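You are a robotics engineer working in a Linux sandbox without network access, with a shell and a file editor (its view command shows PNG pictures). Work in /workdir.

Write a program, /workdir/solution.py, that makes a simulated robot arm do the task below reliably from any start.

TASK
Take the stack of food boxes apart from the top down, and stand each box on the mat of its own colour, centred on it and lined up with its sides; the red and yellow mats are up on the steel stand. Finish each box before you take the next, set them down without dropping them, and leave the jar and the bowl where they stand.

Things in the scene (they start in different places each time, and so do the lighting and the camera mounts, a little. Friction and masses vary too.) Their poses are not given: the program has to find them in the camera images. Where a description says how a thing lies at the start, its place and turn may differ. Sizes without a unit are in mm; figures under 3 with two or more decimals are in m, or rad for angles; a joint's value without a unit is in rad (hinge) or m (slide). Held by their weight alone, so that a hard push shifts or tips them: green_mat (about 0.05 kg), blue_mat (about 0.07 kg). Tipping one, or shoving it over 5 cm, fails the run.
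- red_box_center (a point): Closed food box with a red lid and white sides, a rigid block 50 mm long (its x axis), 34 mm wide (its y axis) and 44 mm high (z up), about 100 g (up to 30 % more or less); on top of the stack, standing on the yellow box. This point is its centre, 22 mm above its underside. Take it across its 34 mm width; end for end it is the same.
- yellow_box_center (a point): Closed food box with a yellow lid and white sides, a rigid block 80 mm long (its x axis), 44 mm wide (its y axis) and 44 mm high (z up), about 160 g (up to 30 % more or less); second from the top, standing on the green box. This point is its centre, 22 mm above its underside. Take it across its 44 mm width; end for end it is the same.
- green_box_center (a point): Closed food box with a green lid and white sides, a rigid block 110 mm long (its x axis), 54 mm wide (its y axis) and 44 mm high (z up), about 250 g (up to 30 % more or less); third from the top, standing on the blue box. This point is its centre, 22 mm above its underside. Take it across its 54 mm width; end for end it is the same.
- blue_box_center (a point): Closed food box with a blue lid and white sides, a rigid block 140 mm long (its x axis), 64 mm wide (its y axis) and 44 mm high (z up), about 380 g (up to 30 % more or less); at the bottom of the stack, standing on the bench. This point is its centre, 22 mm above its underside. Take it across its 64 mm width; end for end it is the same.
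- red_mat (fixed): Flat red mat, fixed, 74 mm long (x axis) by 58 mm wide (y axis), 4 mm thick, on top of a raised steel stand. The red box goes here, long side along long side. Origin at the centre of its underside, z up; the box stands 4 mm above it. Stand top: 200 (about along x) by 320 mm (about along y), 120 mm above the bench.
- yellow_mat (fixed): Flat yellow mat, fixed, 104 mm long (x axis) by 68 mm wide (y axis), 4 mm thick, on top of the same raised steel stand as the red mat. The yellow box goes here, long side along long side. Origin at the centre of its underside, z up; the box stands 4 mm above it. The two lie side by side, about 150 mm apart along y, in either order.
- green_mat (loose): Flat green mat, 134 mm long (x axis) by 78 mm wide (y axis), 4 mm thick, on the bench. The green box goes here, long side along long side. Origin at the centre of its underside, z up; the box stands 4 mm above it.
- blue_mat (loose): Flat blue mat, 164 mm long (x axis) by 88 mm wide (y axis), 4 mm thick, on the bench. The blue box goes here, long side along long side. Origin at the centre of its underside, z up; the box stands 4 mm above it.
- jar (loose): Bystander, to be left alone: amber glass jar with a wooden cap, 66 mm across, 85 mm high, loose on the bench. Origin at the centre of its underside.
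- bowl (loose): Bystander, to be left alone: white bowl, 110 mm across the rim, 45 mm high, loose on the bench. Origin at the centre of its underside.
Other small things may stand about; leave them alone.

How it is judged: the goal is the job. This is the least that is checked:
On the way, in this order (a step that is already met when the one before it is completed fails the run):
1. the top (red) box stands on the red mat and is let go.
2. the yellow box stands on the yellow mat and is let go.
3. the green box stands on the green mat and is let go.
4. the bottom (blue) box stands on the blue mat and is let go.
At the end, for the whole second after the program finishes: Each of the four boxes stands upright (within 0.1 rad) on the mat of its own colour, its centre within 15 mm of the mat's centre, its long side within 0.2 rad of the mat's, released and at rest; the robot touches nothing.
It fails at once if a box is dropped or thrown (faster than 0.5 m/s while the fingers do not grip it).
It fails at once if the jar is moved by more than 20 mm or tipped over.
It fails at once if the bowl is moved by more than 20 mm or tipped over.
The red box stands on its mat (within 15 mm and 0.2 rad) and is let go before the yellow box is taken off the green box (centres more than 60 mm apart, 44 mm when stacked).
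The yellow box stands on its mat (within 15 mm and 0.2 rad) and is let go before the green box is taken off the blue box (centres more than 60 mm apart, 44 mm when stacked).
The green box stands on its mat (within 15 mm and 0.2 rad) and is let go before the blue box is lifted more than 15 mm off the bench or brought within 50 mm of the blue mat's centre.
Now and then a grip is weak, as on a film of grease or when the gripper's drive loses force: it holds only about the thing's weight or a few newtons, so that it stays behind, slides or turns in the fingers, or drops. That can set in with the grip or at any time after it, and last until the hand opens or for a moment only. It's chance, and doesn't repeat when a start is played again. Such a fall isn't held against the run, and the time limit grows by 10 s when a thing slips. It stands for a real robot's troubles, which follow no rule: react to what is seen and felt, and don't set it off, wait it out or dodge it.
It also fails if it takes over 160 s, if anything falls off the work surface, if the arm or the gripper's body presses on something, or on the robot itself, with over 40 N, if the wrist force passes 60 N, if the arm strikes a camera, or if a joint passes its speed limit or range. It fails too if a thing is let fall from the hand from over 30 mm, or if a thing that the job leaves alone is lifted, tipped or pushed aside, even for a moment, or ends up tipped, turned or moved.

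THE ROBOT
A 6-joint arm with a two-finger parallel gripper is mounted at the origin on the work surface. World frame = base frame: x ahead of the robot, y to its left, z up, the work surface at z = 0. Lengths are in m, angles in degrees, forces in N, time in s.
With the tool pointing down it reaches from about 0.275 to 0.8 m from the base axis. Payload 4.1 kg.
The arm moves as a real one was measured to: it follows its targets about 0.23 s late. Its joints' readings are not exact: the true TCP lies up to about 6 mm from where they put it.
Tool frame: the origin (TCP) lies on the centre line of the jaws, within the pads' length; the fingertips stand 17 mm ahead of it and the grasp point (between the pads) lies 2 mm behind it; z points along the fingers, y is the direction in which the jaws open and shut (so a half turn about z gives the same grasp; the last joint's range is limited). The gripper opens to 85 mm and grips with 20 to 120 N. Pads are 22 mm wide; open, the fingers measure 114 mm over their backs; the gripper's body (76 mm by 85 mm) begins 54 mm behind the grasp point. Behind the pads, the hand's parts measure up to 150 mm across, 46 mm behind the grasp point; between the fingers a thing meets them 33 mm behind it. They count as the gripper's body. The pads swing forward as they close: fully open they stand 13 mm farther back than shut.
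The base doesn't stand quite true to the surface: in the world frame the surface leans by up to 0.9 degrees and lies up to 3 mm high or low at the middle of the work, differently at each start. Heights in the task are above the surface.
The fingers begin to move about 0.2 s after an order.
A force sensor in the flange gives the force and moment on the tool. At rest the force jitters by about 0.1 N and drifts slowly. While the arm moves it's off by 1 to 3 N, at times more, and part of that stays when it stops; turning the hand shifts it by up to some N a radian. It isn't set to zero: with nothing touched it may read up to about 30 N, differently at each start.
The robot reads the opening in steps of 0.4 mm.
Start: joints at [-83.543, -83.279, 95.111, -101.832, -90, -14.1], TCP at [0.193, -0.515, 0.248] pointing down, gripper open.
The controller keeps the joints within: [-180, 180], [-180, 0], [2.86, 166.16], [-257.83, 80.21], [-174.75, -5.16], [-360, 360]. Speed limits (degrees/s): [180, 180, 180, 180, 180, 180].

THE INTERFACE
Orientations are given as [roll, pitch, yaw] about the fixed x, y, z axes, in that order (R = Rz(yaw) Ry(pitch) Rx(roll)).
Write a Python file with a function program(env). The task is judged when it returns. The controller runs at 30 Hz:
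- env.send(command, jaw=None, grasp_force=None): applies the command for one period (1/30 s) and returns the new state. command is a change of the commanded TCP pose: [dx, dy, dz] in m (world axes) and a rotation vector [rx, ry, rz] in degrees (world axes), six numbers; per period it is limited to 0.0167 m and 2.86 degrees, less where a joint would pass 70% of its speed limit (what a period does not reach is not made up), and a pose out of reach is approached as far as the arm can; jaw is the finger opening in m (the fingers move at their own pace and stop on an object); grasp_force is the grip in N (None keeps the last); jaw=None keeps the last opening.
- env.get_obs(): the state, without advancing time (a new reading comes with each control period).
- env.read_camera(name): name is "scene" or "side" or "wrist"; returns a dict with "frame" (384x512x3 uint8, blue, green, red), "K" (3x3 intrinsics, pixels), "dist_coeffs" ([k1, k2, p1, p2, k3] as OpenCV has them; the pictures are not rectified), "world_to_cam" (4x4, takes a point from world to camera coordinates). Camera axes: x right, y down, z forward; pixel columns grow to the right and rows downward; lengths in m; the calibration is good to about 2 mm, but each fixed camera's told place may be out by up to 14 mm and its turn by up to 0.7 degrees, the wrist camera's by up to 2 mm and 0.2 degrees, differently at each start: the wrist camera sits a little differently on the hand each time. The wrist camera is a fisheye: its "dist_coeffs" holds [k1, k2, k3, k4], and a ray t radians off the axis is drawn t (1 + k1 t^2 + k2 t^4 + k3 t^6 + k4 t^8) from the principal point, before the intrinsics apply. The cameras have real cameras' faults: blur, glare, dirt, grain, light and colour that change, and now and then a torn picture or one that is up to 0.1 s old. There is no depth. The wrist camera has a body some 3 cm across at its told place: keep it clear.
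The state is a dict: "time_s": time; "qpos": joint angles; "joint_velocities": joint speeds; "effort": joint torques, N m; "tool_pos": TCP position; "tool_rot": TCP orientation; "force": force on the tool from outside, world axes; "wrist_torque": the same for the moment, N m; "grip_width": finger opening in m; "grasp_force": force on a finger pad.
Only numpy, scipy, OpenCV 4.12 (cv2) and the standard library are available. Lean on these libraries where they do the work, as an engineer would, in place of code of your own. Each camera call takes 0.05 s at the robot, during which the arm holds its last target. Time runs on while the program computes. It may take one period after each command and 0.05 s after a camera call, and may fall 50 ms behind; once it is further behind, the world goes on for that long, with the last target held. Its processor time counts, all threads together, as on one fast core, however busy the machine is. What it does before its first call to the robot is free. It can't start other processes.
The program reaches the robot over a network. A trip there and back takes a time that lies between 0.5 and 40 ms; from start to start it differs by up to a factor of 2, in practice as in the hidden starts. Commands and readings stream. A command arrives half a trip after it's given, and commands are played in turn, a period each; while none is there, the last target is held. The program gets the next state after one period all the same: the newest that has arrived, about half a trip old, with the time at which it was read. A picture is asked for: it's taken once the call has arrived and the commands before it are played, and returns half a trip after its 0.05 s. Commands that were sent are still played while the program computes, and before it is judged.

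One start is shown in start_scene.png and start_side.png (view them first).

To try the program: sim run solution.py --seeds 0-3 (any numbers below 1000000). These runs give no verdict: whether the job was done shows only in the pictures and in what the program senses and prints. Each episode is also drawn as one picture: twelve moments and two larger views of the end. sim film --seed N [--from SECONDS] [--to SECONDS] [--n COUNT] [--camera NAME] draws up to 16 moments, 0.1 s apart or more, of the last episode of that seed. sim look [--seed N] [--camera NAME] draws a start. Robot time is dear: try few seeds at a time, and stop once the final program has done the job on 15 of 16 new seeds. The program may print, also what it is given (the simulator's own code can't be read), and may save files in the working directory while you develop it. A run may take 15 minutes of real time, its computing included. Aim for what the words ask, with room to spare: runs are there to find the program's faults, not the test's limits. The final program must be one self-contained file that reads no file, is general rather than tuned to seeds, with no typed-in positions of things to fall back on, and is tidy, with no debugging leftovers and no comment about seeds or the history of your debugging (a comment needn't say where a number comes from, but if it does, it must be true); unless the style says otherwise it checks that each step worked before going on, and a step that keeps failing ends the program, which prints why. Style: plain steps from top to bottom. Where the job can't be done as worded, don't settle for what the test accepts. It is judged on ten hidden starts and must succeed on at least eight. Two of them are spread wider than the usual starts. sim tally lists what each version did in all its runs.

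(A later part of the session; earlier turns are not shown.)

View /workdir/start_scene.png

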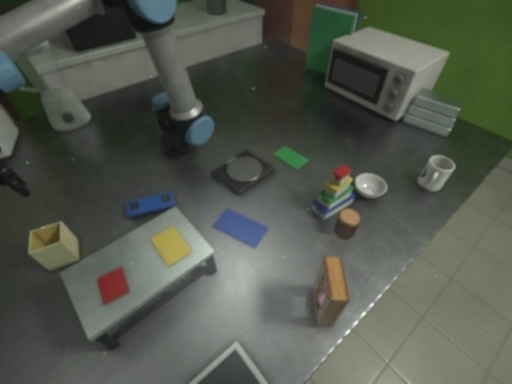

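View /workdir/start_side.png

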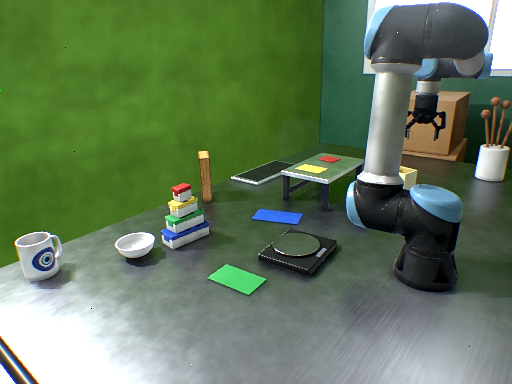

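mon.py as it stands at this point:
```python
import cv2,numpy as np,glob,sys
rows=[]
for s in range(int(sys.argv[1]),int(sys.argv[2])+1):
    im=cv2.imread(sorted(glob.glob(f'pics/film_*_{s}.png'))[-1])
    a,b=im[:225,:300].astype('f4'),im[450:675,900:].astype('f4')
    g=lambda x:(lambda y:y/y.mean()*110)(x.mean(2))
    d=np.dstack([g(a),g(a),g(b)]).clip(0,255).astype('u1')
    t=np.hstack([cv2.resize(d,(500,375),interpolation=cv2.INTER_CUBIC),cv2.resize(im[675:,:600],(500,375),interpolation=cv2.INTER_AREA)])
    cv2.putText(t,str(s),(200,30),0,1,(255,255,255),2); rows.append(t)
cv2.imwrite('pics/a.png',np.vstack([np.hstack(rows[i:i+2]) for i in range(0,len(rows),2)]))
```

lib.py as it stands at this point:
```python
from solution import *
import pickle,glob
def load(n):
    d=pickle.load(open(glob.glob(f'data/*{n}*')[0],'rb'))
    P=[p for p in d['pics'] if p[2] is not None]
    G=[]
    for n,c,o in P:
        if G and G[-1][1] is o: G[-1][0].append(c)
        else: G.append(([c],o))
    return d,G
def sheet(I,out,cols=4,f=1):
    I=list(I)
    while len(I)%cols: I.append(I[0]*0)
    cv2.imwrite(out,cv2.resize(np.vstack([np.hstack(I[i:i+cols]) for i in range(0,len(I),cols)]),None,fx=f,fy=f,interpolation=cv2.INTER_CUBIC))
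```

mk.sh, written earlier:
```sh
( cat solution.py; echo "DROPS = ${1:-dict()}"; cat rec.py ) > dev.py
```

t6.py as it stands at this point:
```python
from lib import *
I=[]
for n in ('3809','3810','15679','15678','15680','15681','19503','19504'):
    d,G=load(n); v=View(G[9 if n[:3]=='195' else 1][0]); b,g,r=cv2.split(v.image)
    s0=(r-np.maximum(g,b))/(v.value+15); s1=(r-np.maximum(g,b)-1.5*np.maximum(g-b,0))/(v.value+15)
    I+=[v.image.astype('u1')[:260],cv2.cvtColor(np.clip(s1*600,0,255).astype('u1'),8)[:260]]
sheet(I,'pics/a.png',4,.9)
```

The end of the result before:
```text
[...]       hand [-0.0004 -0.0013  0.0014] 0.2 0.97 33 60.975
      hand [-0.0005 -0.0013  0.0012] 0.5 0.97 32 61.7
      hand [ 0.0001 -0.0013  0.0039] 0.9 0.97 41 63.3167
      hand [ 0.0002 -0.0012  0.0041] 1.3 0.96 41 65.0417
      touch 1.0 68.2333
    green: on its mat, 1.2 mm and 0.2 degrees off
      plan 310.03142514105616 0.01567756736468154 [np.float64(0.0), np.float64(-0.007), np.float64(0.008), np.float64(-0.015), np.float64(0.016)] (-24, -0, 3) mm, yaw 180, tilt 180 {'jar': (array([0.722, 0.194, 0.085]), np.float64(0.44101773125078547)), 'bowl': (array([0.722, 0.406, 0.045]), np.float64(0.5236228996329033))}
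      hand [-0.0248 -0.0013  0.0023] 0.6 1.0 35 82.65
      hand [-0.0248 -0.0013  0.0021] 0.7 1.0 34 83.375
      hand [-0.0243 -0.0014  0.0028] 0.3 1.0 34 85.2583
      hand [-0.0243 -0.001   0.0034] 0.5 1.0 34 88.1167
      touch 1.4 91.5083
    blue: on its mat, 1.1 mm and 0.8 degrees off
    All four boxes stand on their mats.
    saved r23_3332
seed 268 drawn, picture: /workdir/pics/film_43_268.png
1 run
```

```bash
cd /workdir; cat > zoom.py <<'E'
import cv2,numpy as np,glob,sys
T=[]
for f in sys.argv[1:]:
    im=cv2.imread(f if '/' in f else sorted(glob.glob(f'pics/film_*_{f}.png'))[-1])
    a,b=[im[y+75:y+195,x+150:x+240].astype('f4').mean(2) for y,x in ((0,0),(450,900))]
    a,b=a/np.median(a)*100,b/np.median(b)*100
    t=cv2.resize(np.dstack([a,a,b]).clip(0,255).astype('u1'),None,fx=4.4,fy=4.4,interpolation=cv2.INTER_CUBIC); cv2.putText(t,f[-12:],(5,25),0,.8,(255,255,255),2);T.append(t)
n=5 if len(T)==5 else 4
cv2.imwrite('pics/a.png',np.vstack([np.hstack(T[i:i+n]) for i in range(0,len(T),n)]))
E
python3 zoom.py pics/film_39_112.png 112 222 267 268; sh mk.sh "{2:0.25,'stop':'green'}"; sim run dev.py --seeds 17-18 | grep -v "hand \|aim0\|mat (\|red mat" | cut -c1-200
```

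View /workdir/pics/a.png

```text
seed 17: ran (114.04 s, 1.97 s of it while the program computed)
  peaks (forces smoothed over 0.04 s; joint_speed as a share of its limit): {'wrist_N': 14.86, 'joint_speed': 0.6}
  printed:
      locate (508, 289, 155) mm, yaw 83, tilt 0 0.86 0.98
      plan 113.52152179288161 0.1181592644250074 [np.float64(0.118), np.float64(0.118), np.float64(0.111), np.float64(0.111)] (-0, -0, 3) mm, yaw 0, tilt 180 {'jar': (array([0.74 , 0.112, 0.085]), np.
      aim (503, 295, 165) mm, yaw 83, tilt 0 1.0
      touch 3.0 24.0
      locate (504, -256, 146) mm, yaw 3, tilt 0 0.61 0.97
    red: on its mat, 1.2 mm and 0.2 degrees off
      locate (507, 294, 121) mm, yaw 81, tilt 0 0.89 0.81
      plan 110.76418290628955 0.06786016486721781 [np.float64(0.068), np.float64(0.068)] (-0, -0, 3) mm, yaw 0, tilt 180 {'jar': (array([0.74 , 0.112, 0.085]), np.float64(0.5707839020886017)), 'bowl':
      aim (504, 295, 122) mm, yaw 85, tilt 0 1.0
    STAGED DROP
    yellow: the box has fallen
    (515, -39, 233) mm, yaw 46, tilt 180 42.325
      guess [ 0.574 -0.102  0.02 ] [ 0.574 -0.102  0.02 ]
      fallen [('(568, -92, 3) mm, yaw -75, tilt 0', -0.0178, -0.24), ('(587, -85, 33) mm, yaw -75, tilt 90', 0.0164, 0.59), ('(581, -71, 16) mm, yaw -153, tilt 90', 0.0046, 0.18), ('(529, -116, 14) mm
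    yellow: found at (587, -85, 33) mm, yaw -75, tilt 90
      plan 2130.9019529564066 0.025833092467812596 [np.float64(0.026), np.float64(-0.022), np.float64(0.088), np.float64(-0.031), np.float64(0.039)] (-0, -0, 6) mm, yaw 0, tilt 90 {'jar': (array([0.72
      aim (586, -83, 33) mm, yaw -75, tilt 90 0.6875614379921793
      touch 4.2 70.8
      locate (528, -420, 147) mm, yaw -129, tilt 90 0.77 False
      plan 1424.232304423429 0.03303433681664082 [np.float64(0.081), np.float64(0.037), np.float64(0.038), np.float64(0.123), np.float64(0.081)] (11, -0, 20) mm, yaw 0, tilt 90 {'jar': (array([0.724, 
      aim (529, -417, 149) mm, yaw -130, tilt 90 0.7467992447687307
      touch 2.7 87.775
      locate (525, -419, 163) mm, yaw 166, tilt 90 0.26 False
      locate (524, -424, 165) mm, yaw 153, tilt 90 0.89 False
      plan 463.3182629137527 0.06877993371622672 [np.float64(0.466), np.float64(0.443), np.float64(0.029), np.float64(0.466), np.float64(0.119)] (-11, -0, 20) mm, yaw -180, tilt 135 {'jar': (array([0.
      aim (525, -422, 166) mm, yaw 166, tilt 90 0.8310071919646395
      touch -3.4 107.5
      locate (524, -417, 146) mm, yaw 2, tilt 0 0.48 0.97
    yellow: on its mat, 0.4 mm and 0.3 degrees off
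      locate (503, -254, 145) mm, yaw 3, tilt 0 0.62 0.9
    red: on its mat, 0.5 mm and 0.2 degrees off
    Stopped: test over
    saved r25_9870
seed 18: ran (76.79 s, 1.65 s of it while the program computed)
  peaks (forces smoothed over 0.04 s; joint_speed as a share of its limit): {'wrist_N': 14.49, 'joint_speed': 0.45}
  printed:
      locate (367, 433, 154) mm, yaw 37, tilt 0 0.82 1.0
      plan 75.19163819408993 0.20516469008029603 [np.float64(0.205), np.float64(0.205), np.float64(0.215), np.float64(0.215)] (-0, -0, 3) mm, yaw 0, tilt 180 {'bowl': (array([0.686, 0.352, 0.045]), np
      aim (367, 427, 160) mm, yaw 36, tilt 0 1.0
      touch 0.9 23.8667
      locate (601, -134, 152) mm, yaw -2, tilt 0 0.69 0.98
    red: on its mat, 1.4 mm and 0.4 degrees off
      locate (366, 427, 116) mm, yaw 41, tilt 0 0.88 1.0
      plan 77.460133491638 0.06605488567301442 [np.float64(0.066), np.float64(0.066)] (-0, -0, 3) mm, yaw 0, tilt 180 {'bowl': (array([0.686, 0.352, 0.045]), np.float64(0.5606266092037596)), 'jar': (a
      aim (366, 427, 116) mm, yaw 41, tilt 0 1.0
    STAGED DROP
    yellow: the box has fallen
    (485, 110, 239) mm, yaw 24, tilt 180 41.8083
      guess [0.534 0.034 0.04 ] [0.518 0.026 0.04 ]
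      fallen [('(528, 30, 32) mm, yaw -170, tilt 0', 0.0724, 0.85), ('(521, 63, 31) mm, yaw 9, tilt 90', 0.0232, 0.79), ('(530, 55, 25) mm, yaw -72, tilt 90', 0.0209, 0.73), ('(473, 71, 29) mm, yaw -1
      leaning (528, 29, 32) mm, yaw -171, tilt 4 0.07240043585322625 (528, 30, 33) mm, yaw -170, tilt 2 1.0
    yellow: found at (528, 30, 32) mm, yaw -170, tilt 0
      plan 1611.7359476091472 0.012133441690124785 [np.float64(-0.004), np.float64(0.012), np.float64(-0.007), np.float64(0.014), np.float64(-0.0)] (-20, -0, 19) mm, yaw -180, tilt 150 {'bowl': (array
      aim (528, 32, 33) mm, yaw -170, tilt 0 1.0
      touch 1.2 72.2083
      locate (558, -292, 152) mm, yaw -176, tilt 0 0.62 1.0
    yellow: on its mat, 2.3 mm and 0.0 degrees off
    Stopped: test over
    saved r24_9871
seed 17 drawn, picture: /workdir/pics/film_45_17.png
seed 18 drawn, picture: /workdir/pics/film_45_18.png
2 run
```

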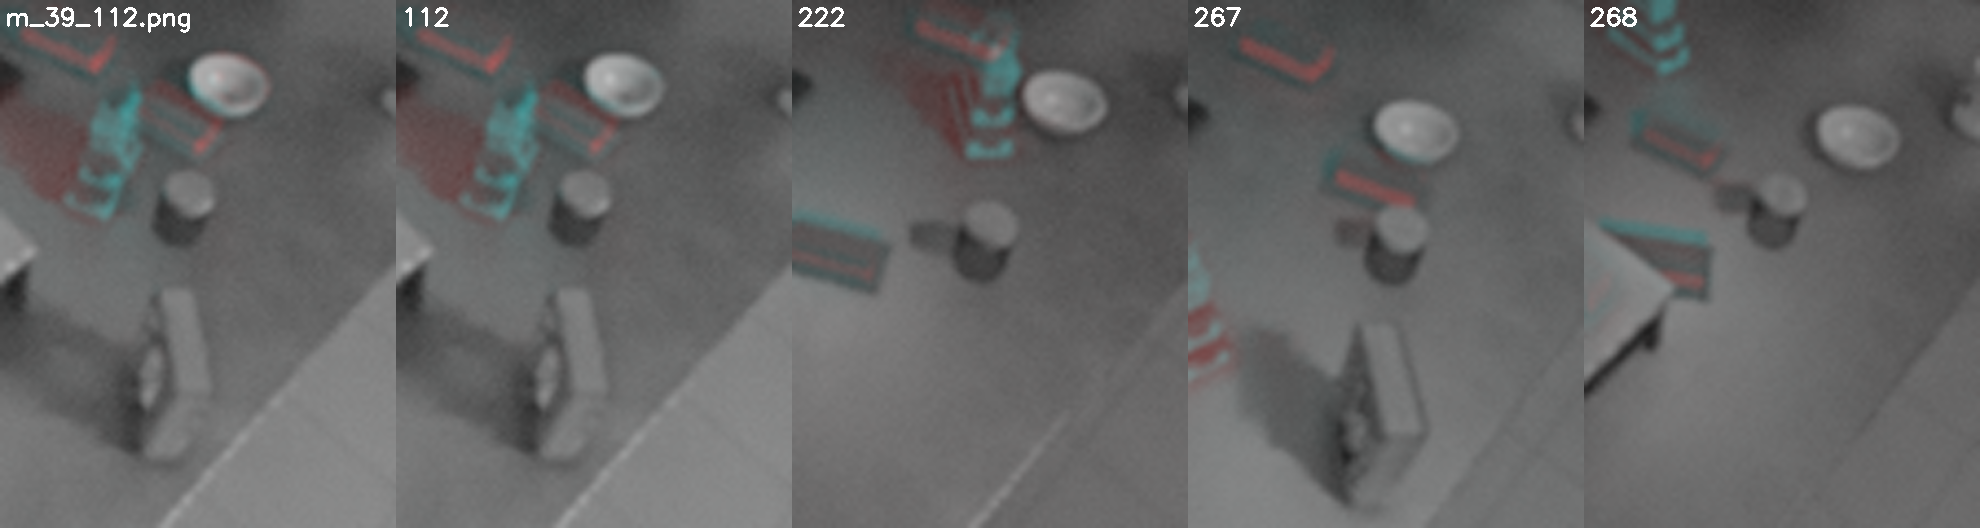

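```bash
cd /workdir; grep -n "DBG\|seed" solution.py; awk 'length>120{print FILENAME": "FNR}' solution.py; md5sum solution.py; sim run solution.py --seeds 300-307 | grep -v "drawn\|printed"; python3 mon.py 300 307
```

View /workdir/pics/a.png

```text
407:                                  maxiter=45, tol=0.002, mutation=(0.4, 0.9), recombination=0.9, seed=rng,
f4b657032b2754eb95303cb1c686004a  solution.py
seed 300: ran (146.38 s, 1.53 s of it while the program computed)
  peaks (forces smoothed over 0.04 s; joint_speed as a share of its limit): {'wrist_N': 17.32, 'joint_speed': 0.45}
    red: on its mat, 1.3 mm and 0.0 degrees off
    yellow: on its mat, 2.3 mm and 2.9 degrees off
    red: on its mat, 1.5 mm and 0.3 degrees off
    green: on its mat, 1.3 mm and 1.0 degrees off
    blue: on its mat, 2.9 mm and 0.1 degrees off
    All four boxes stand on their mats.
seed 301: ran (98.87 s, 1.38 s of it while the program computed)
  peaks (forces smoothed over 0.04 s; joint_speed as a share of its limit): {'wrist_N': 17.42, 'joint_speed': 0.53}
    red: on its mat, 3.0 mm and 0.4 degrees off
    yellow: on its mat, 1.8 mm and 0.1 degrees off
    green: on its mat, 1.1 mm and 0.1 degrees off
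    blue: on its mat, 1.4 mm and 0.1 degrees off
    All four boxes stand on their mats.
seed 302: ran (88.13 s, 1.36 s of it while the program computed)
  peaks (forces smoothed over 0.04 s; joint_speed as a share of its limit): {'wrist_N': 14.81, 'joint_speed': 0.46}
    red: on its mat, 2.1 mm and 0.2 degrees off
    yellow: on its mat, 1.4 mm and 0.1 degrees off
    green: on its mat, 0.3 mm and 1.2 degrees off
    blue: on its mat, 1.2 mm and 0.4 degrees off
    All four boxes stand on their mats.
seed 303: ran (91.84 s, 1.17 s of it while the program computed)
  peaks (forces smoothed over 0.04 s; joint_speed as a share of its limit): {'wrist_N': 15.59, 'joint_speed': 0.46}
    red: on its mat, 1.7 mm and 0.6 degrees off
    yellow: on its mat, 0.8 mm and 0.0 degrees off
    green: on its mat, 1.4 mm and 0.2 degrees off
    blue: on its mat, 2.7 mm and 0.2 degrees off
    All four boxes stand on their mats.
seed 304: ran (98.36 s, 1.21 s of it while the program computed)
  peaks (forces smoothed over 0.04 s; joint_speed as a share of its limit): {'wrist_N': 14.02, 'joint_speed': 0.4}
    red: on its mat, 0.9 mm and 0.4 degrees off
    yellow: on its mat, 1.5 mm and 0.7 degrees off
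    green: on its mat, 0.5 mm and 0.0 degrees off
    blue: on its mat, 0.6 mm and 0.2 degrees off
    All four boxes stand on their mats.
seed 305: ran (91.44 s, 0.93 s of it while the program computed)
  peaks (forces smoothed over 0.04 s; joint_speed as a share of its limit): {'wrist_N': 18.76, 'joint_speed': 0.43}
    red: on its mat, 0.7 mm and 0.3 degrees off
    yellow: on its mat, 2.0 mm and 0.1 degrees off
    green: on its mat, 1.1 mm and 0.0 degrees off
    blue: on its mat, 1.5 mm and 0.4 degrees off
    All four boxes stand on their mats.
seed 306: ran (106.83 s, 1.37 s of it while the program computed)
  peaks (forces smoothed over 0.04 s; joint_speed as a share of its limit): {'wrist_N': 15.65, 'joint_speed': 0.41}
    red: the grip is not holding; setting the box back
    red: on its mat, 3.0 mm and 0.4 degrees off
    yellow: on its mat, 1.2 mm and 0.6 degrees off
    green: on its mat, 1.2 mm and 0.3 degrees off
    blue: on its mat, 2.9 mm and 0.1 degrees off
    All four boxes stand on their mats.
seed 307: ran (116.22 s, 1.57 s of it while the program computed)
  peaks (forces smoothed over 0.04 s; joint_speed as a share of its limit): {'wrist_N': 19.15, 'joint_speed': 0.46}
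    red: on its mat, 2.0 mm and 0.1 degrees off
    yellow: on its mat, 2.6 mm and 0.4 degrees off
    green: the grip is not holding; setting the box back
    green: on its mat, 2.7 mm and 0.6 degrees off
    blue: on its mat, 1.7 mm and 0.1 degrees off
    All four boxes stand on their mats.
8 run
```

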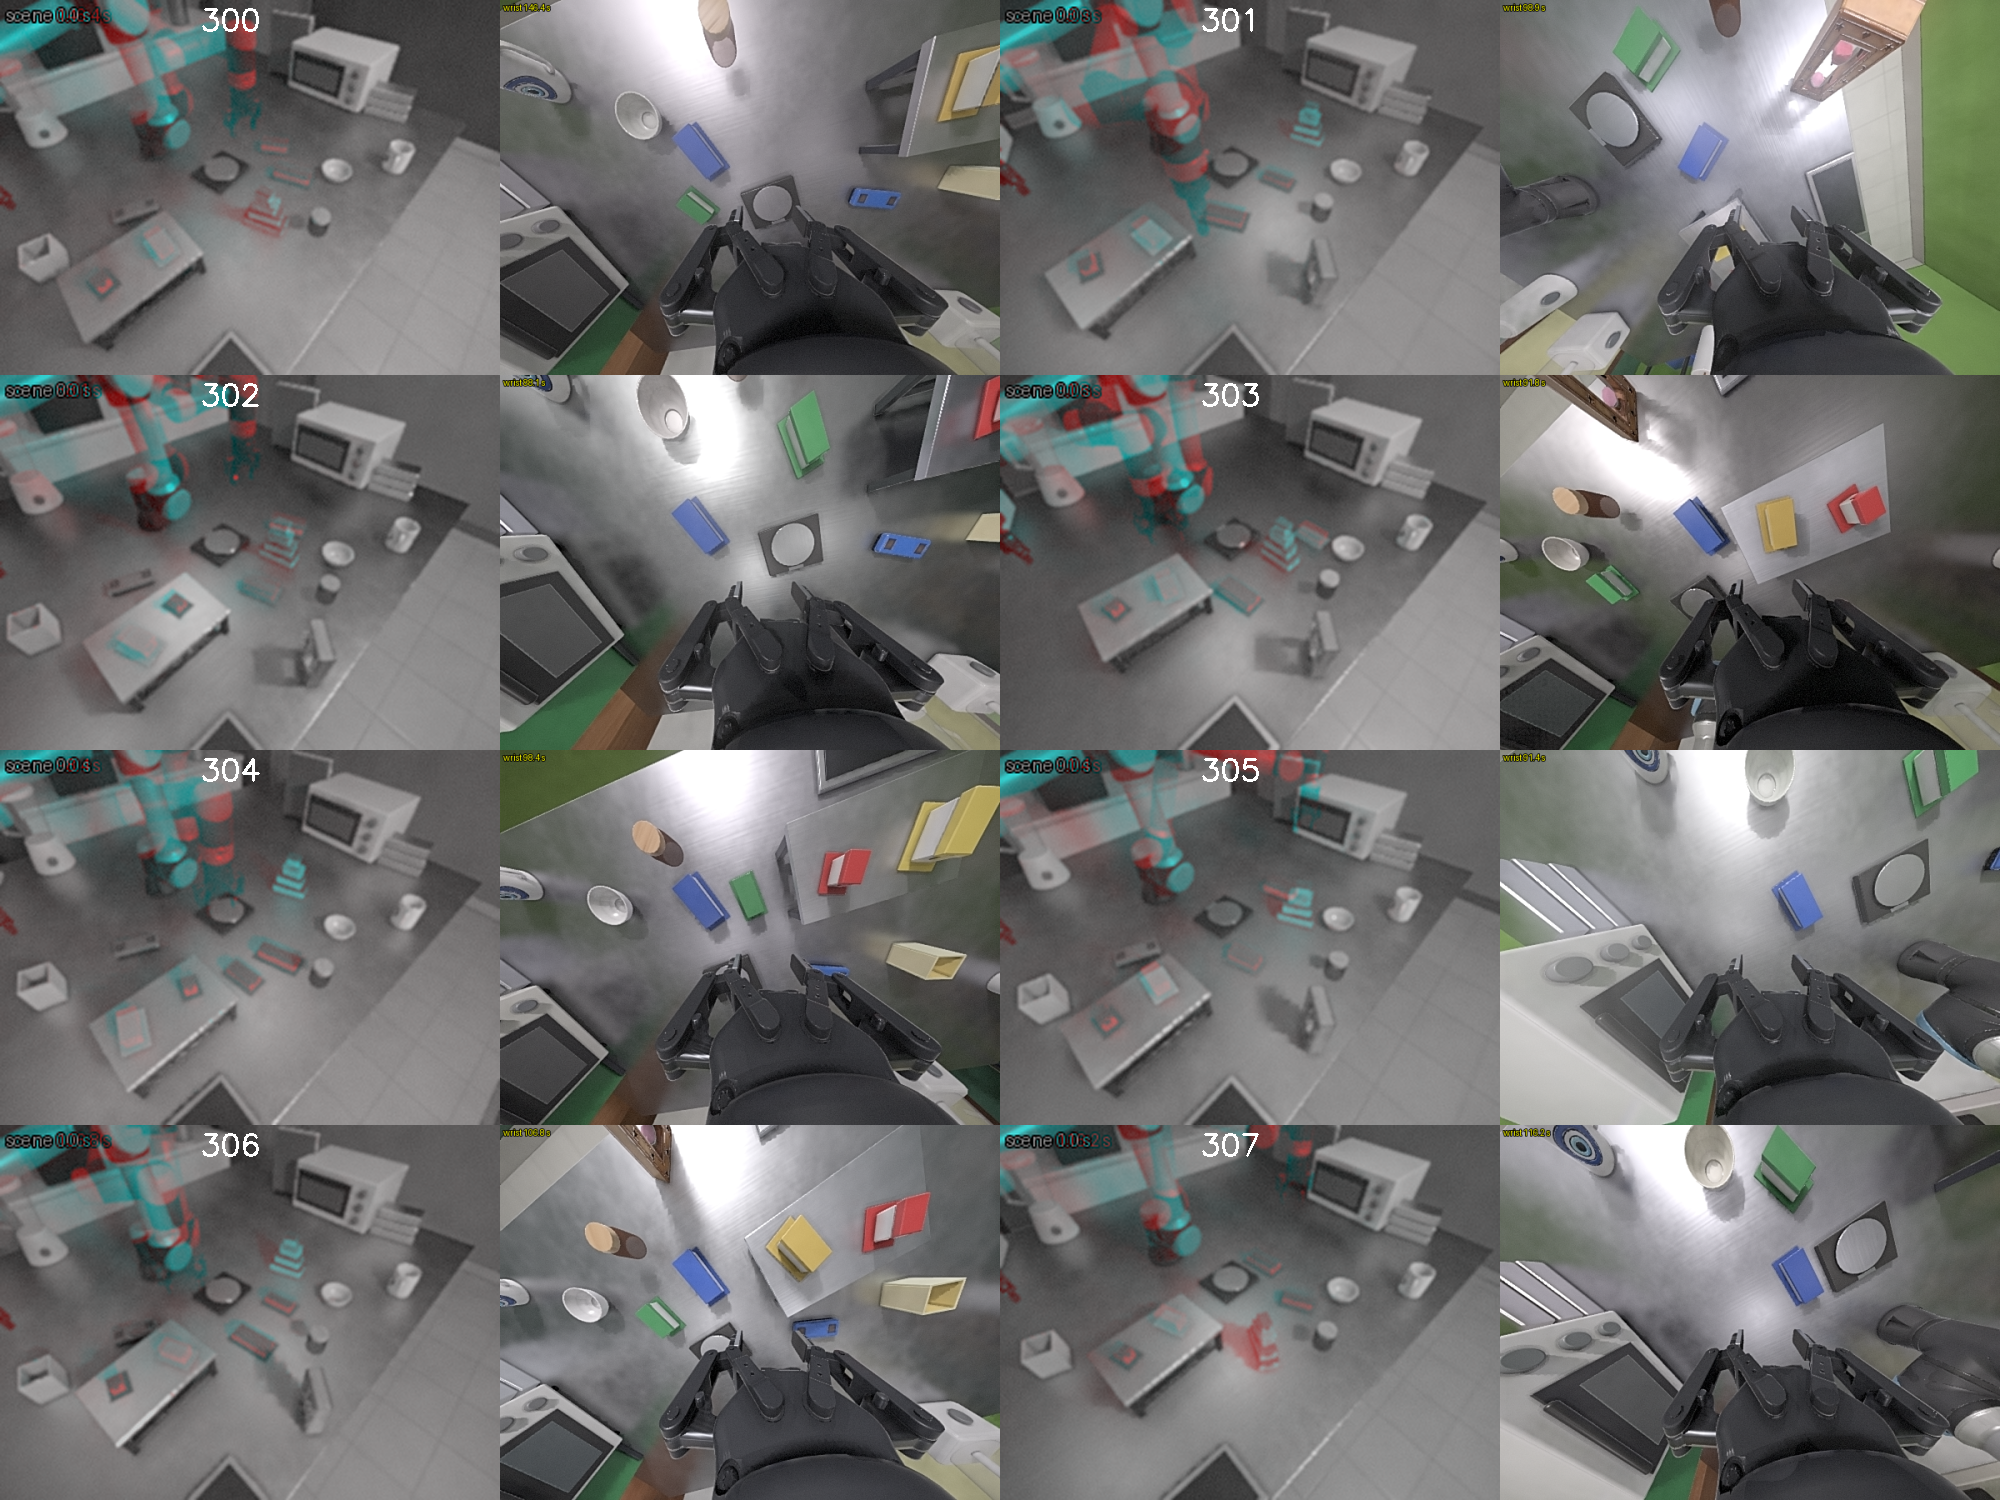

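```bash
cd /workdir; sh mk.sh "{'stop':'green'}"; sim run dev.py --seeds 300 | grep -v "hand \|aim0\|red mat\|plan" | cut -c1-200;  sh mk.sh; sim run dev.py --seeds 307 | grep -v "aim0\|red mat\|plan" | cut -c1-200
```

```text
seed 300: ran (46.24 s, 0.37 s of it while the program computed)
  peaks (forces smoothed over 0.04 s; joint_speed as a share of its limit): {'wrist_N': 11.05, 'joint_speed': 0.39}
  printed:
      mat (501, -445, 125) mm, yaw 5, tilt 0 1.0
      locate (619, 30, 154) mm, yaw 13, tilt 0 0.8 1.0
      aim (619, 27, 158) mm, yaw 13, tilt 0 1.0
      touch 1.1 23.9417
      locate (500, -448, 147) mm, yaw 4, tilt 0 0.7 1.0
      remat (500, -447, 125) mm, yaw 4, tilt 0 1.0
    red: on its mat, 1.6 mm and 0.0 degrees off
      mat (522, -289, 126) mm, yaw 175, tilt 0 1.0
      locate (621, 29, 114) mm, yaw 14, tilt 0 0.84 0.92
      aim (623, 28, 113) mm, yaw 18, tilt 0 1.0
      touch 0.6 41.825
      locate (520, -289, 147) mm, yaw -5, tilt 0 0.53 0.83
      remat (521, -287, 126) mm, yaw 175, tilt 0 1.0
    yellow: on its mat, 2.7 mm and 0.3 degrees off
    Stopped: test over
    saved r26_16004
seed 300 drawn, picture: /workdir/pics/film_54_300.png
1 run
seed 307: ran (88.64 s, 1.21 s of it while the program computed)
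  peaks (forces smoothed over 0.04 s; joint_speed as a share of its limit): {'wrist_N': 19.91, 'joint_speed': 0.46}
  printed:
      mat (471, -365, 122) mm, yaw 20, tilt 0 1.0
      locate (652, -32, 153) mm, yaw 158, tilt 0 0.78 1.0
      aim (649, -31, 155) mm, yaw 158, tilt 0 0.967741935483871
      hand [-0.0012  0.0024  0.0046] 0.2 0.89 31 17.2083
      hand [-0.0012  0.0025  0.0047] 0.1 0.92 30 17.9333
      hand [-0.0012  0.0024  0.0047] 0.1 0.92 30 18.625
      hand [-0.0016  0.0028  0.0051] 0.3 0.92 30 21.1417
      touch 1.1 23.9333
      locate (472, -369, 144) mm, yaw -160, tilt 0 0.75 1.0
      remat (472, -368, 122) mm, yaw 19, tilt 0 1.0
    red: on its mat, 1.3 mm and 0.5 degrees off
      mat (456, -213, 123) mm, yaw 22, tilt 0 1.0
      locate (649, -27, 112) mm, yaw 161, tilt 0 0.88 1.0
      aim (646, -27, 113) mm, yaw 161, tilt 0 1.0
      hand [-0.0009  0.0015  0.0043] 0.3 0.94 33 35.9083
      hand [-0.001   0.0016  0.0045] 0.3 0.94 32 36.625
      hand [-0.001   0.0016  0.0045] 0.3 0.91 32 37.5167
      hand [-0.0019  0.0025  0.006 ] 0.7 0.91 32 39.4083
      touch 2.8 41.925
      locate (454, -215, 144) mm, yaw -157, tilt 0 0.57 1.0
      remat (455, -212, 123) mm, yaw 22, tilt 0 1.0
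    yellow: on its mat, 2.6 mm and 0.3 degrees off
      mat (575, 221, 8) mm, yaw 28, tilt 0 1.0
      locate (652, -29, 68) mm, yaw 156, tilt 0 0.73 0.97
      aim (650, -30, 67) mm, yaw 156, tilt 0 1.0
      hand [0.0018 0.0013 0.0021] 0.4 0.78 34 54.8417
      hand [0.0018 0.0014 0.0021] 0.5 0.81 34 55.5667
      hand [0.002  0.0014 0.0024] 0.3 0.78 34 57.1833
      hand [-0.0018  0.0019  0.0029] 0.6 0.96 34 59.0417
      touch 0.4 62.2667
      locate (571, 216, 30) mm, yaw -152, tilt 0 0.26 1.0
      remat (573, 220, 8) mm, yaw 27, tilt 0 1.0
    green: on its mat, 4.5 mm and 1.1 degrees off
      mat (333, 275, 10) mm, yaw 8, tilt 0 1.0
      locate (648, -27, 24) mm, yaw 154, tilt 0 0.92 1.0
      aim (644, -27, 23) mm, yaw 154, tilt 0 1.0
      hand [-0.0007  0.0015  0.0024] 0.4 0.93 37 75.3583
      hand [-0.0007  0.0015  0.0025] 0.4 0.93 37 76.0833
      hand [-0.0006  0.0016  0.0029] 0.2 0.93 37 77.875
      hand [-0.0006  0.0019  0.0029] 0.1 0.95 36 80.6917
      touch 0.6 83.8833
      locate (335, 272, 33) mm, yaw -172, tilt 0 0.52 1.0
      remat (334, 274, 10) mm, yaw 8, tilt 0 1.0
    blue: on its mat, 1.7 mm and 0.1 degrees off
    All four boxes stand on their mats.
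    saved r27_19277
seed 307 drawn, picture: /workdir/pics/film_55_307.png
1 run
```

```bash
cd /workdir; ls pics/film_*_300.png pics/film_*_307.png; cp $(ls pics/film_*_300.png | head -1) pics/b.png; md5sum solution.py; python3 -c "
from lib import *
d,G=load('16004'); I=[]
v=View(G[-1][0]); I+=[v.image.astype('u1'),cv2.cvtColor((v.mask('yellow')*255).astype('u1'),8)]
d,G=load('19277'); v=View(G[26][0]); I+=[v.image.astype('u1'),cv2.cvtColor((v.mask('green')*255).astype('u1'),8)]
sheet(I,'pics/a.png',2,1.6)
"
```

View /workdir/pics/b.png

View /workdir/pics/a.png

```text
pics/film_53_300.png
pics/film_53_307.png
pics/film_54_300.png
pics/film_55_307.png
f4b657032b2754eb95303cb1c686004a  solution.py
```

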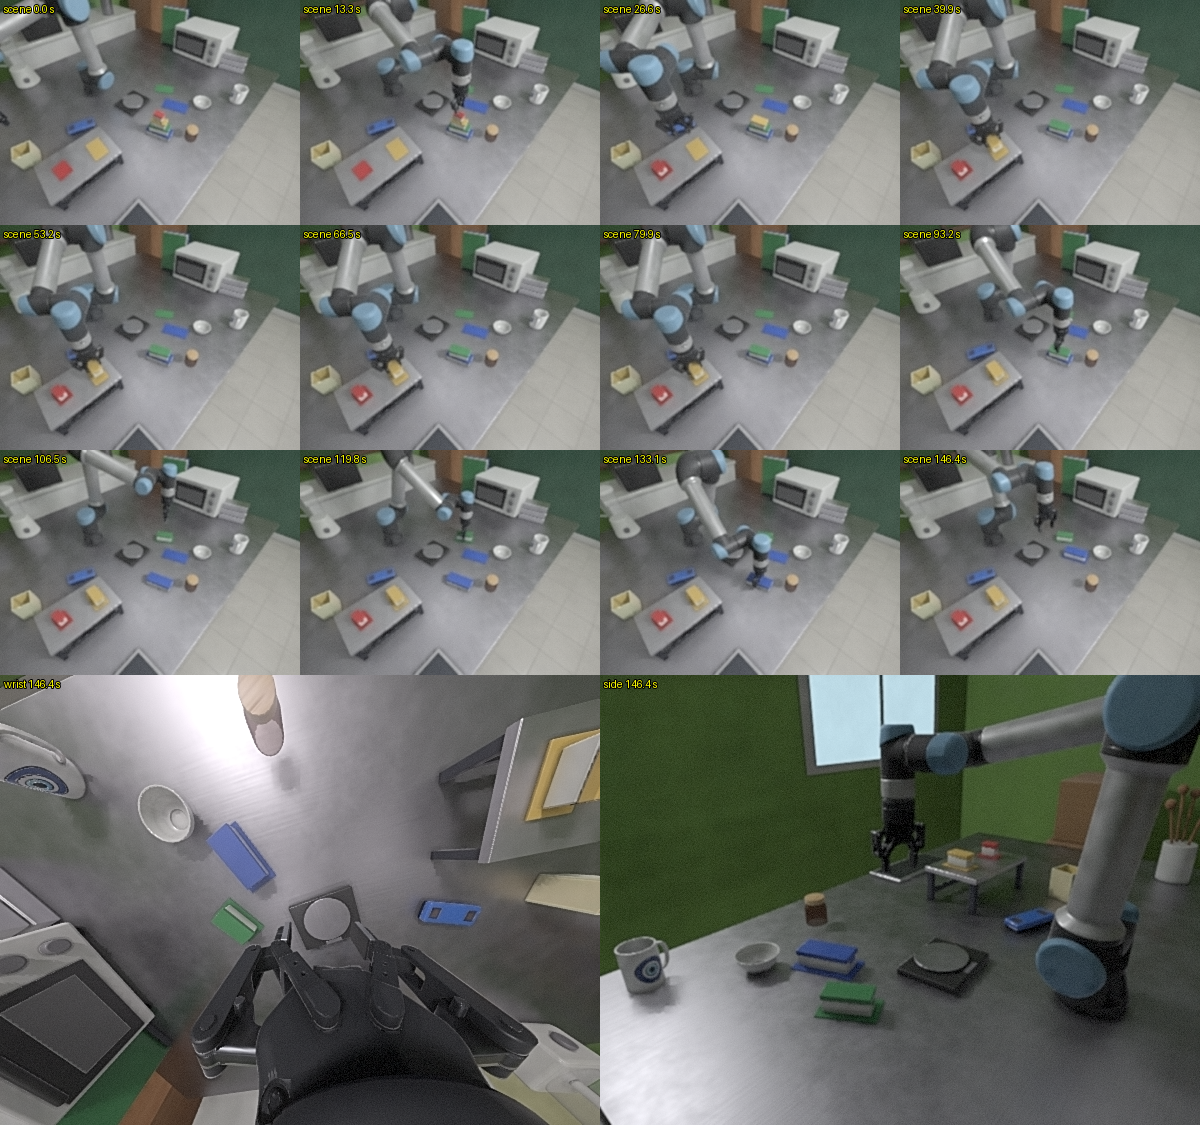

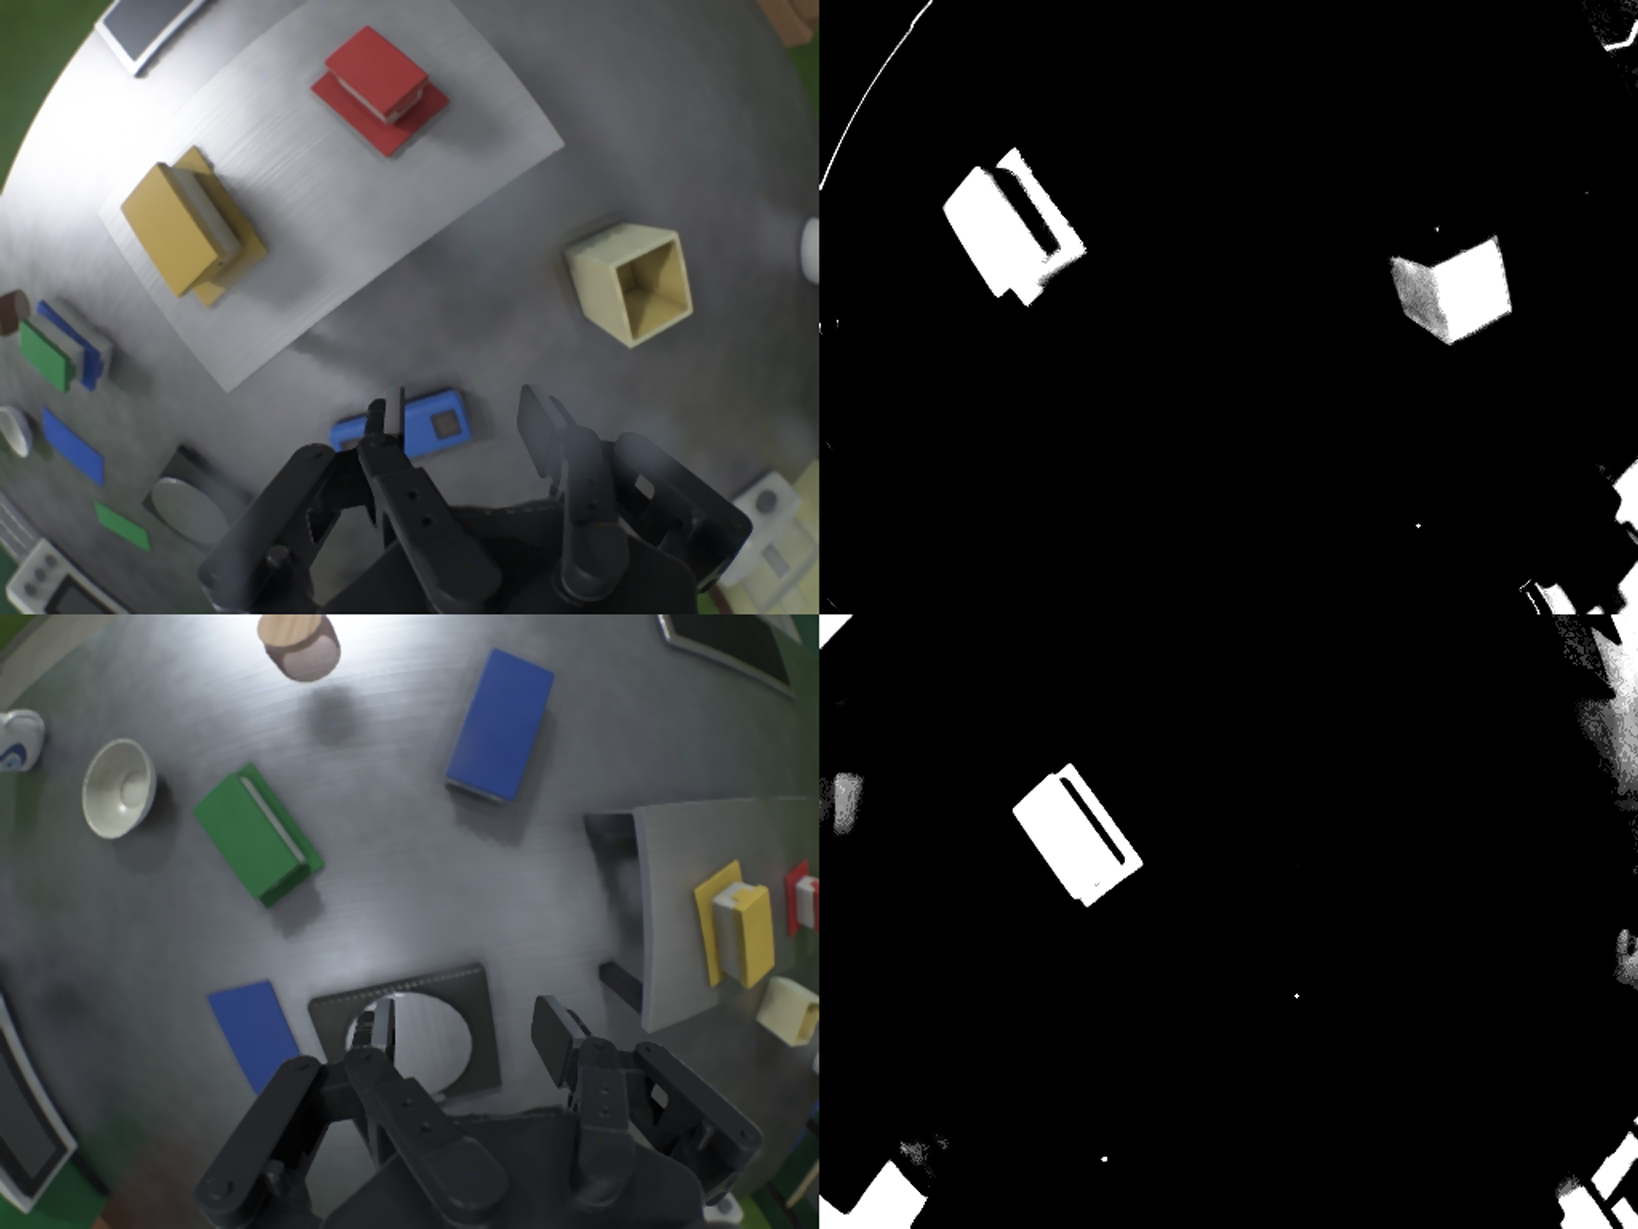

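```bash
cd /workdir; cat > ds.py <<'E'
from lib import *
import os
D=[]
for f in sorted(glob.glob('data/r*'),key=os.path.getmtime):
    if f[5:8] in('r1_','r2_'): continue
    d,G=load(f[5:]); st=d['st']; T=np.array([g[1]['time_s'] for g in G]); done=set()
    for i in range(1,len(st)-30):
        a,b=st[i-1],st[i]
        if a['grasp_force']>1 and b['grasp_force']<=1 and st[i+25]['tool_pos'][2]>b['tool_pos'][2]+.005 and np.linalg.norm(b['joint_velocities'])<3:
            c=[c for c in ORDER if abs(BOX_SIZE[c][1]-st[i-8]['grip_width'])<.003]
            tool=Pose(a['tool_pos'],Rotation.from_euler('xyz',a['tool_rot'],degrees=True))
            if not c or tool.tilt<178 or c[0] in done: continue
            c=c[0]; k=np.searchsorted(T,b['time_s'])
            if k>=len(G): continue
            for j in range(k-1,2,-1):
                v=View(G[j][0])
                if abs(v.eye[2]-.37)<.01 and gap(v.eye,tool.pos)<.035:
                    mat,fo=fit_mat([v],c,Pose([*v.eye[:2],.006+.12*(c in ON_STAND)],turn('z',tool.yaw)),.01)
                    if fo>.9 and abs(fold(mat.yaw-tool.yaw))<1.5: D.append((f[5:-3],c,mat.pos,mat.yaw,G[k][0])); done.add(c)
                    break
pickle.dump(D,open('ver.pk','wb')); print(len(D))
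E
python3 ds.py; cat > t11.py <<'E'
from lib import *
import lib,sys
from multiprocessing import Pool
cv2.setNumThreads(1)
D=pickle.load(open('ver.pk','rb'))
def one(x):
    n,c,p,yaw,sh=x; rng=np.random.default_rng(1); out=[]
    for t in range(6):
        s=dict(sh[0]); s['frame']=np.clip(s['frame']*rng.uniform(.8,1.1,3)**.3+rng.normal(0,2,s['frame'].shape),0,255).astype('u1'); v=View([s])
        mat=Pose(p+rng.normal(0,.0008,3),turn('z',yaw+rng.normal(0,.3))); e=mat.raised(.022)
        m=match_box([v],c,mat,Pose(e.pos),(.03,.03,.001,0,0,30),e.rot)
        b,fo=fit_box([v],c,mat,m.pose,(.01,.01,.0003,.1,.1,10)); m2,f2=fit_mat([v],c,mat,.0005,b)
        out.append((m.quality,fo,f2,gap(m.pose.pos,mat.pos)*1e3,gap(b.pos,mat.pos)*1e3,gap(m2.pos,mat.pos)*1e3,gap(b.pos,m2.pos)*1e3,abs(fold(m.pose.yaw-mat.yaw)),abs(fold(b.yaw-mat.yaw)),abs(fold(m2.yaw-mat.yaw))))
    o=np.array(out); return n,c,o[:,:3].min(0).round(2),o[:,3:7].max(0).round(1),o[:,7:].max(0).round(1)
np.set_printoptions(suppress=True)
with Pool(4) as P: R=P.map(one,D)
print('min q,found,matfound | max match,box,mat shift, box-mat | yaw match,box,mat')
for r in R:
    if r[2][0]<.3 or r[2][1]<.75 or r[2][2]<.85 or r[3].max()>5 or r[4].max()>2.5: print(*r)
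print(len(R))
E
OMP_NUM_THREADS=1 python3 t11.py
```

```text
54
min q,found,matfound | max match,box,mat shift, box-mat | yaw match,box,mat
r3_15678 green [0.17 1.   1.  ] [1.5 1.3 2.4 2.3] [1.3 0.6 0.4]
r4_15679 yellow [0.62 0.64 1.  ] [4.3 5.1 2.3 4.6] [5.4 0.8 0.6]
r5_15681 blue [0.4 1.  0. ] [3.6 4.2 2.1 4.2] [0.7 0.4 0.5]
r7_7316 yellow [0.53 0.88 0.94] [4.  3.8 1.8 3.2] [9.6 0.3 0.5]
r7_7316 blue [0.28 1.   1.  ] [1.7 2.9 2.6 1.3] [0.7 0.4 0.9]
r8_7315 green [0.68 0.85 0.87] [11.1 11.   3.3  8.3] [0.9 1.1 0.6]
r8_7315 blue [0.13 0.96 0.67] [4.2 3.4 8.2 7.9] [0.9 0.6 6.2]
r20_15441 green [-0.06  0.74  0.86] [24.4 23.3  6.6 28.3] [4.9 5.3 2.1]
r22_29015 red [0.7  0.98 1.  ] [4.1 3.9 5.5 1.6] [1.3 0.8 0.7]
r22_29015 yellow [0.51 0.95 0.94] [3.6 3.6 1.9 2.6] [2.6 0.5 0.5]
r23_3332 blue [0.57 0.92 0.52] [3.3 3.  1.2 2.3] [1.2 1.2 1. ]
r26_16004 yellow [0.47 0.77 1.  ] [11.   3.6  2.9  3.3] [5.6 0.8 0.6]
r27_19277 red [0.72 1.   0.95] [6.4 7.  5.2 1.9] [1.6 0.6 0.4]
r27_19277 green [0.22 0.95 0.  ] [16.9 16.7  4.  12.7] [0.7 0.9 1.6]
54
```

```bash
cd /workdir; cat > t12.py <<'E'
from lib import *
from multiprocessing import Pool
cv2.setNumThreads(1)
D=pickle.load(open('ver.pk','rb'))
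def judge(v,c,mat,e):
    near=match_box([v],c,mat,e,(.003,.003,.001,0,0,2),draws=100)
    wide=match_box([v],c,mat,e,(.03,.03,.001,0,0,30))
    b,fo=fit_box([v],c,mat,near.pose,(.005,.005,.0003,.1,.1,5))
    return near.quality,wide.quality,fo,gap(b.pos,e.pos)*1e3,abs(fold(b.yaw-e.yaw)),gap(wide.pose.pos,e.pos)*1e3,near.gain,wide.gain
def one(x):
    n,c,p,yaw,sh=x; rng=np.random.default_rng(1); out=[]
    for dx,dy,da in ((0,0,0),)*4+((.013,0,0),(-.013,0,0),(0,.013,0),(0,-.013,0),(0,0,10)):
        s=dict(sh[0]); s['frame']=np.clip(s['frame']*rng.uniform(.8,1.1,3)**.3+rng.normal(0,2,s['frame'].shape),0,255).astype('u1'); v=View([s])
        mat=Pose(p+rng.normal(0,.0008,3),turn('z',yaw+rng.normal(0,.3)))
        m2,f2=fit_mat([v],c,mat,.0005,mat.raised(.022))
        if f2>.85: mat=m2
        out.append(judge(v,c,mat,mat.raised(.022)*Pose([dx,dy,0],turn('z',da)))+(f2,gap(m2.pos,p)*1e3))
    return out
with Pool(4) as P: R=np.array(P.map(one,D))
np.save('R.npy',R); np.set_printoptions(suppress=True,precision=2,linewidth=150)
for x,r in zip(D,R):
    g=r[:4]
    if g[:,0].min()<.3 or g[:,2].min()<.8 or g[:,3].max()>4.5 or g[:,4].max()>2 or (g[:,1]-g[:,0]).max()>.1 or g[:,8].min()<.85: print(x[0],x[1],'q',g[:,0],'dq',g[:,1]-g[:,0],'fo',g[:,2],'off',g[:,3],'mat',g[:,8].min().round(2),g[:,9].max().round(1))
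ok=(R[...,0]>.15)&(R[...,2]>.6)&(R[...,3]<7)&(R[...,4]<5)
print(ok.mean(0)); 
for t in (.1,.15,.2,.3): print(t,(ok&(R[...,1]-R[...,0]<t)).mean(0))
print([(D[i][0],D[i][1],j) for i,j in np.argwhere(ok[:,4:]&((R[...,1]-R[...,0])[:,4:]<.2))])
c=pickle.load(open('data/p0.pk','rb'))[0][1]; M=np.linalg.inv(c['world_to_cam'])
for u in ((318,75),(390,110),(440,122)):
    r=M[:3,:3]@np.linalg.inv(c['K'])@[*u,1]; print('microwave foot',M[:3,3]-r*M[2,3]/r[2])
E
OMP_NUM_THREADS=1 python3 t12.py
```

```text
r3_15678 green q [0.2  0.32 0.35 0.36] dq [-0.  0.  0.  0.] fo [1. 1. 1. 1.] off [1.45 2.45 1.86 2.56] mat 1.0 0.9
r8_7315 green q [ 0.64  0.74  0.69 -0.38] dq [0.04 0.01 0.09 1.27] fo [0.84 0.9  0.86 1.  ] off [ 0.74  2.94  2.68 16.05] mat 0.85 16.0
r8_7315 blue q [ 0.45  0.24  0.12 -0.51] dq [ 0.02  0.   -0.    0.97] fo [0.98 1.   0.98 1.  ] off [2.6  3.09 1.73 5.86] mat 0.53 9.1
r20_15441 green q [0.04 0.19 0.29 0.21] dq [-0.16 -0.   -0.    0.  ] fo [1. 1. 1. 1.] off [2.06 1.25 1.48 1.39] mat 0.86 1.8
r23_3332 blue q [0.61 0.6  0.61 0.64] dq [-0.  0.  0. -0.] fo [0.92 0.92 0.93 0.93] off [2.14 2.93 1.6  0.96] mat 0.44 0.8
r26_16004 yellow q [0.52 0.58 0.5  0.57] dq [-0.   -0.    0.16  0.02] fo [0.93 0.81 0.85 0.84] off [2.61 2.42 2.68 1.94] mat 1.0 2.4
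r27_19277 green q [0.27 0.34 0.33 0.36] dq [-0.   -0.01  0.   -0.  ] fo [1. 1. 1. 1.] off [2.62 2.01 2.16 2.04] mat 1.0 2.5
[0.98 1.   0.98 0.96 0.13 0.46 0.   0.02 0.  ]
0.1 [0.98 1.   0.96 0.96 0.06 0.2  0.   0.   0.  ]
0.15 [0.98 1.   0.96 0.96 0.06 0.41 0.   0.   0.  ]
0.2 [0.98 1.   0.98 0.96 0.07 0.46 0.   0.   0.  ]
0.3 [0.98 1.   0.98 0.96 0.13 0.46 0.   0.   0.  ]
[('r3_15678', 'blue', np.int64(1)), ('r4_15679', 'yellow', np.int64(1)), ('r4_15679', 'green', np.int64(1)), ('r4_15679', 'blue', np.int64(1)), ('r5_15681', 'yellow', np.int64(1)), ('r5_15681', 'green', np.int64(1)), ('r5_15681', 'blue', np.int64(1)), ('r6_15680', 'yellow', np.int64(1)), ('r6_15680', 'green', np.int64(1)), ('r6_15680', 'blue', np.int64(1)), ('r7_7316', 'yellow', np.int64(1)), ('r7_7316', 'green', np.int64(1)), ('r7_7316', 'blue', np.int64(0)), ('r8_7315', 'green', np.int64(1)), ('r8_7315', 'blue', np.int64(1)), ('r20_15441', 'yellow', np.int64(1)), ('r20_15441', 'blue', np.int64(0)), ('r21_22362', 'yellow', np.int64(1)), ('r21_22362', 'green', np.int64(1)), ('r21_22362', 'blue', np.int64(1)), ('r22_29015', 'yellow', np.int64(1)), ('r22_29015', 'green', np.int64(1)), ('r22_29015', 'blue', np.int64(0)), ('r23_3332', 'yellow', np.int64(1)), ('r23_3332', 'green', np.int64(1)), ('r23_3332', 'blue', np.int64(1)), ('r26_16004', 'yellow', np.int64(1)), ('r27_19277', 'green', np.int64(1)), ('r27_19277', 'blue', np.int64(0))]
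microwave foot [0.01 0.96 0.  ]
microwave foot [0.5  0.94 0.  ]
microwave foot [0.71 1.02 0.  ]
```

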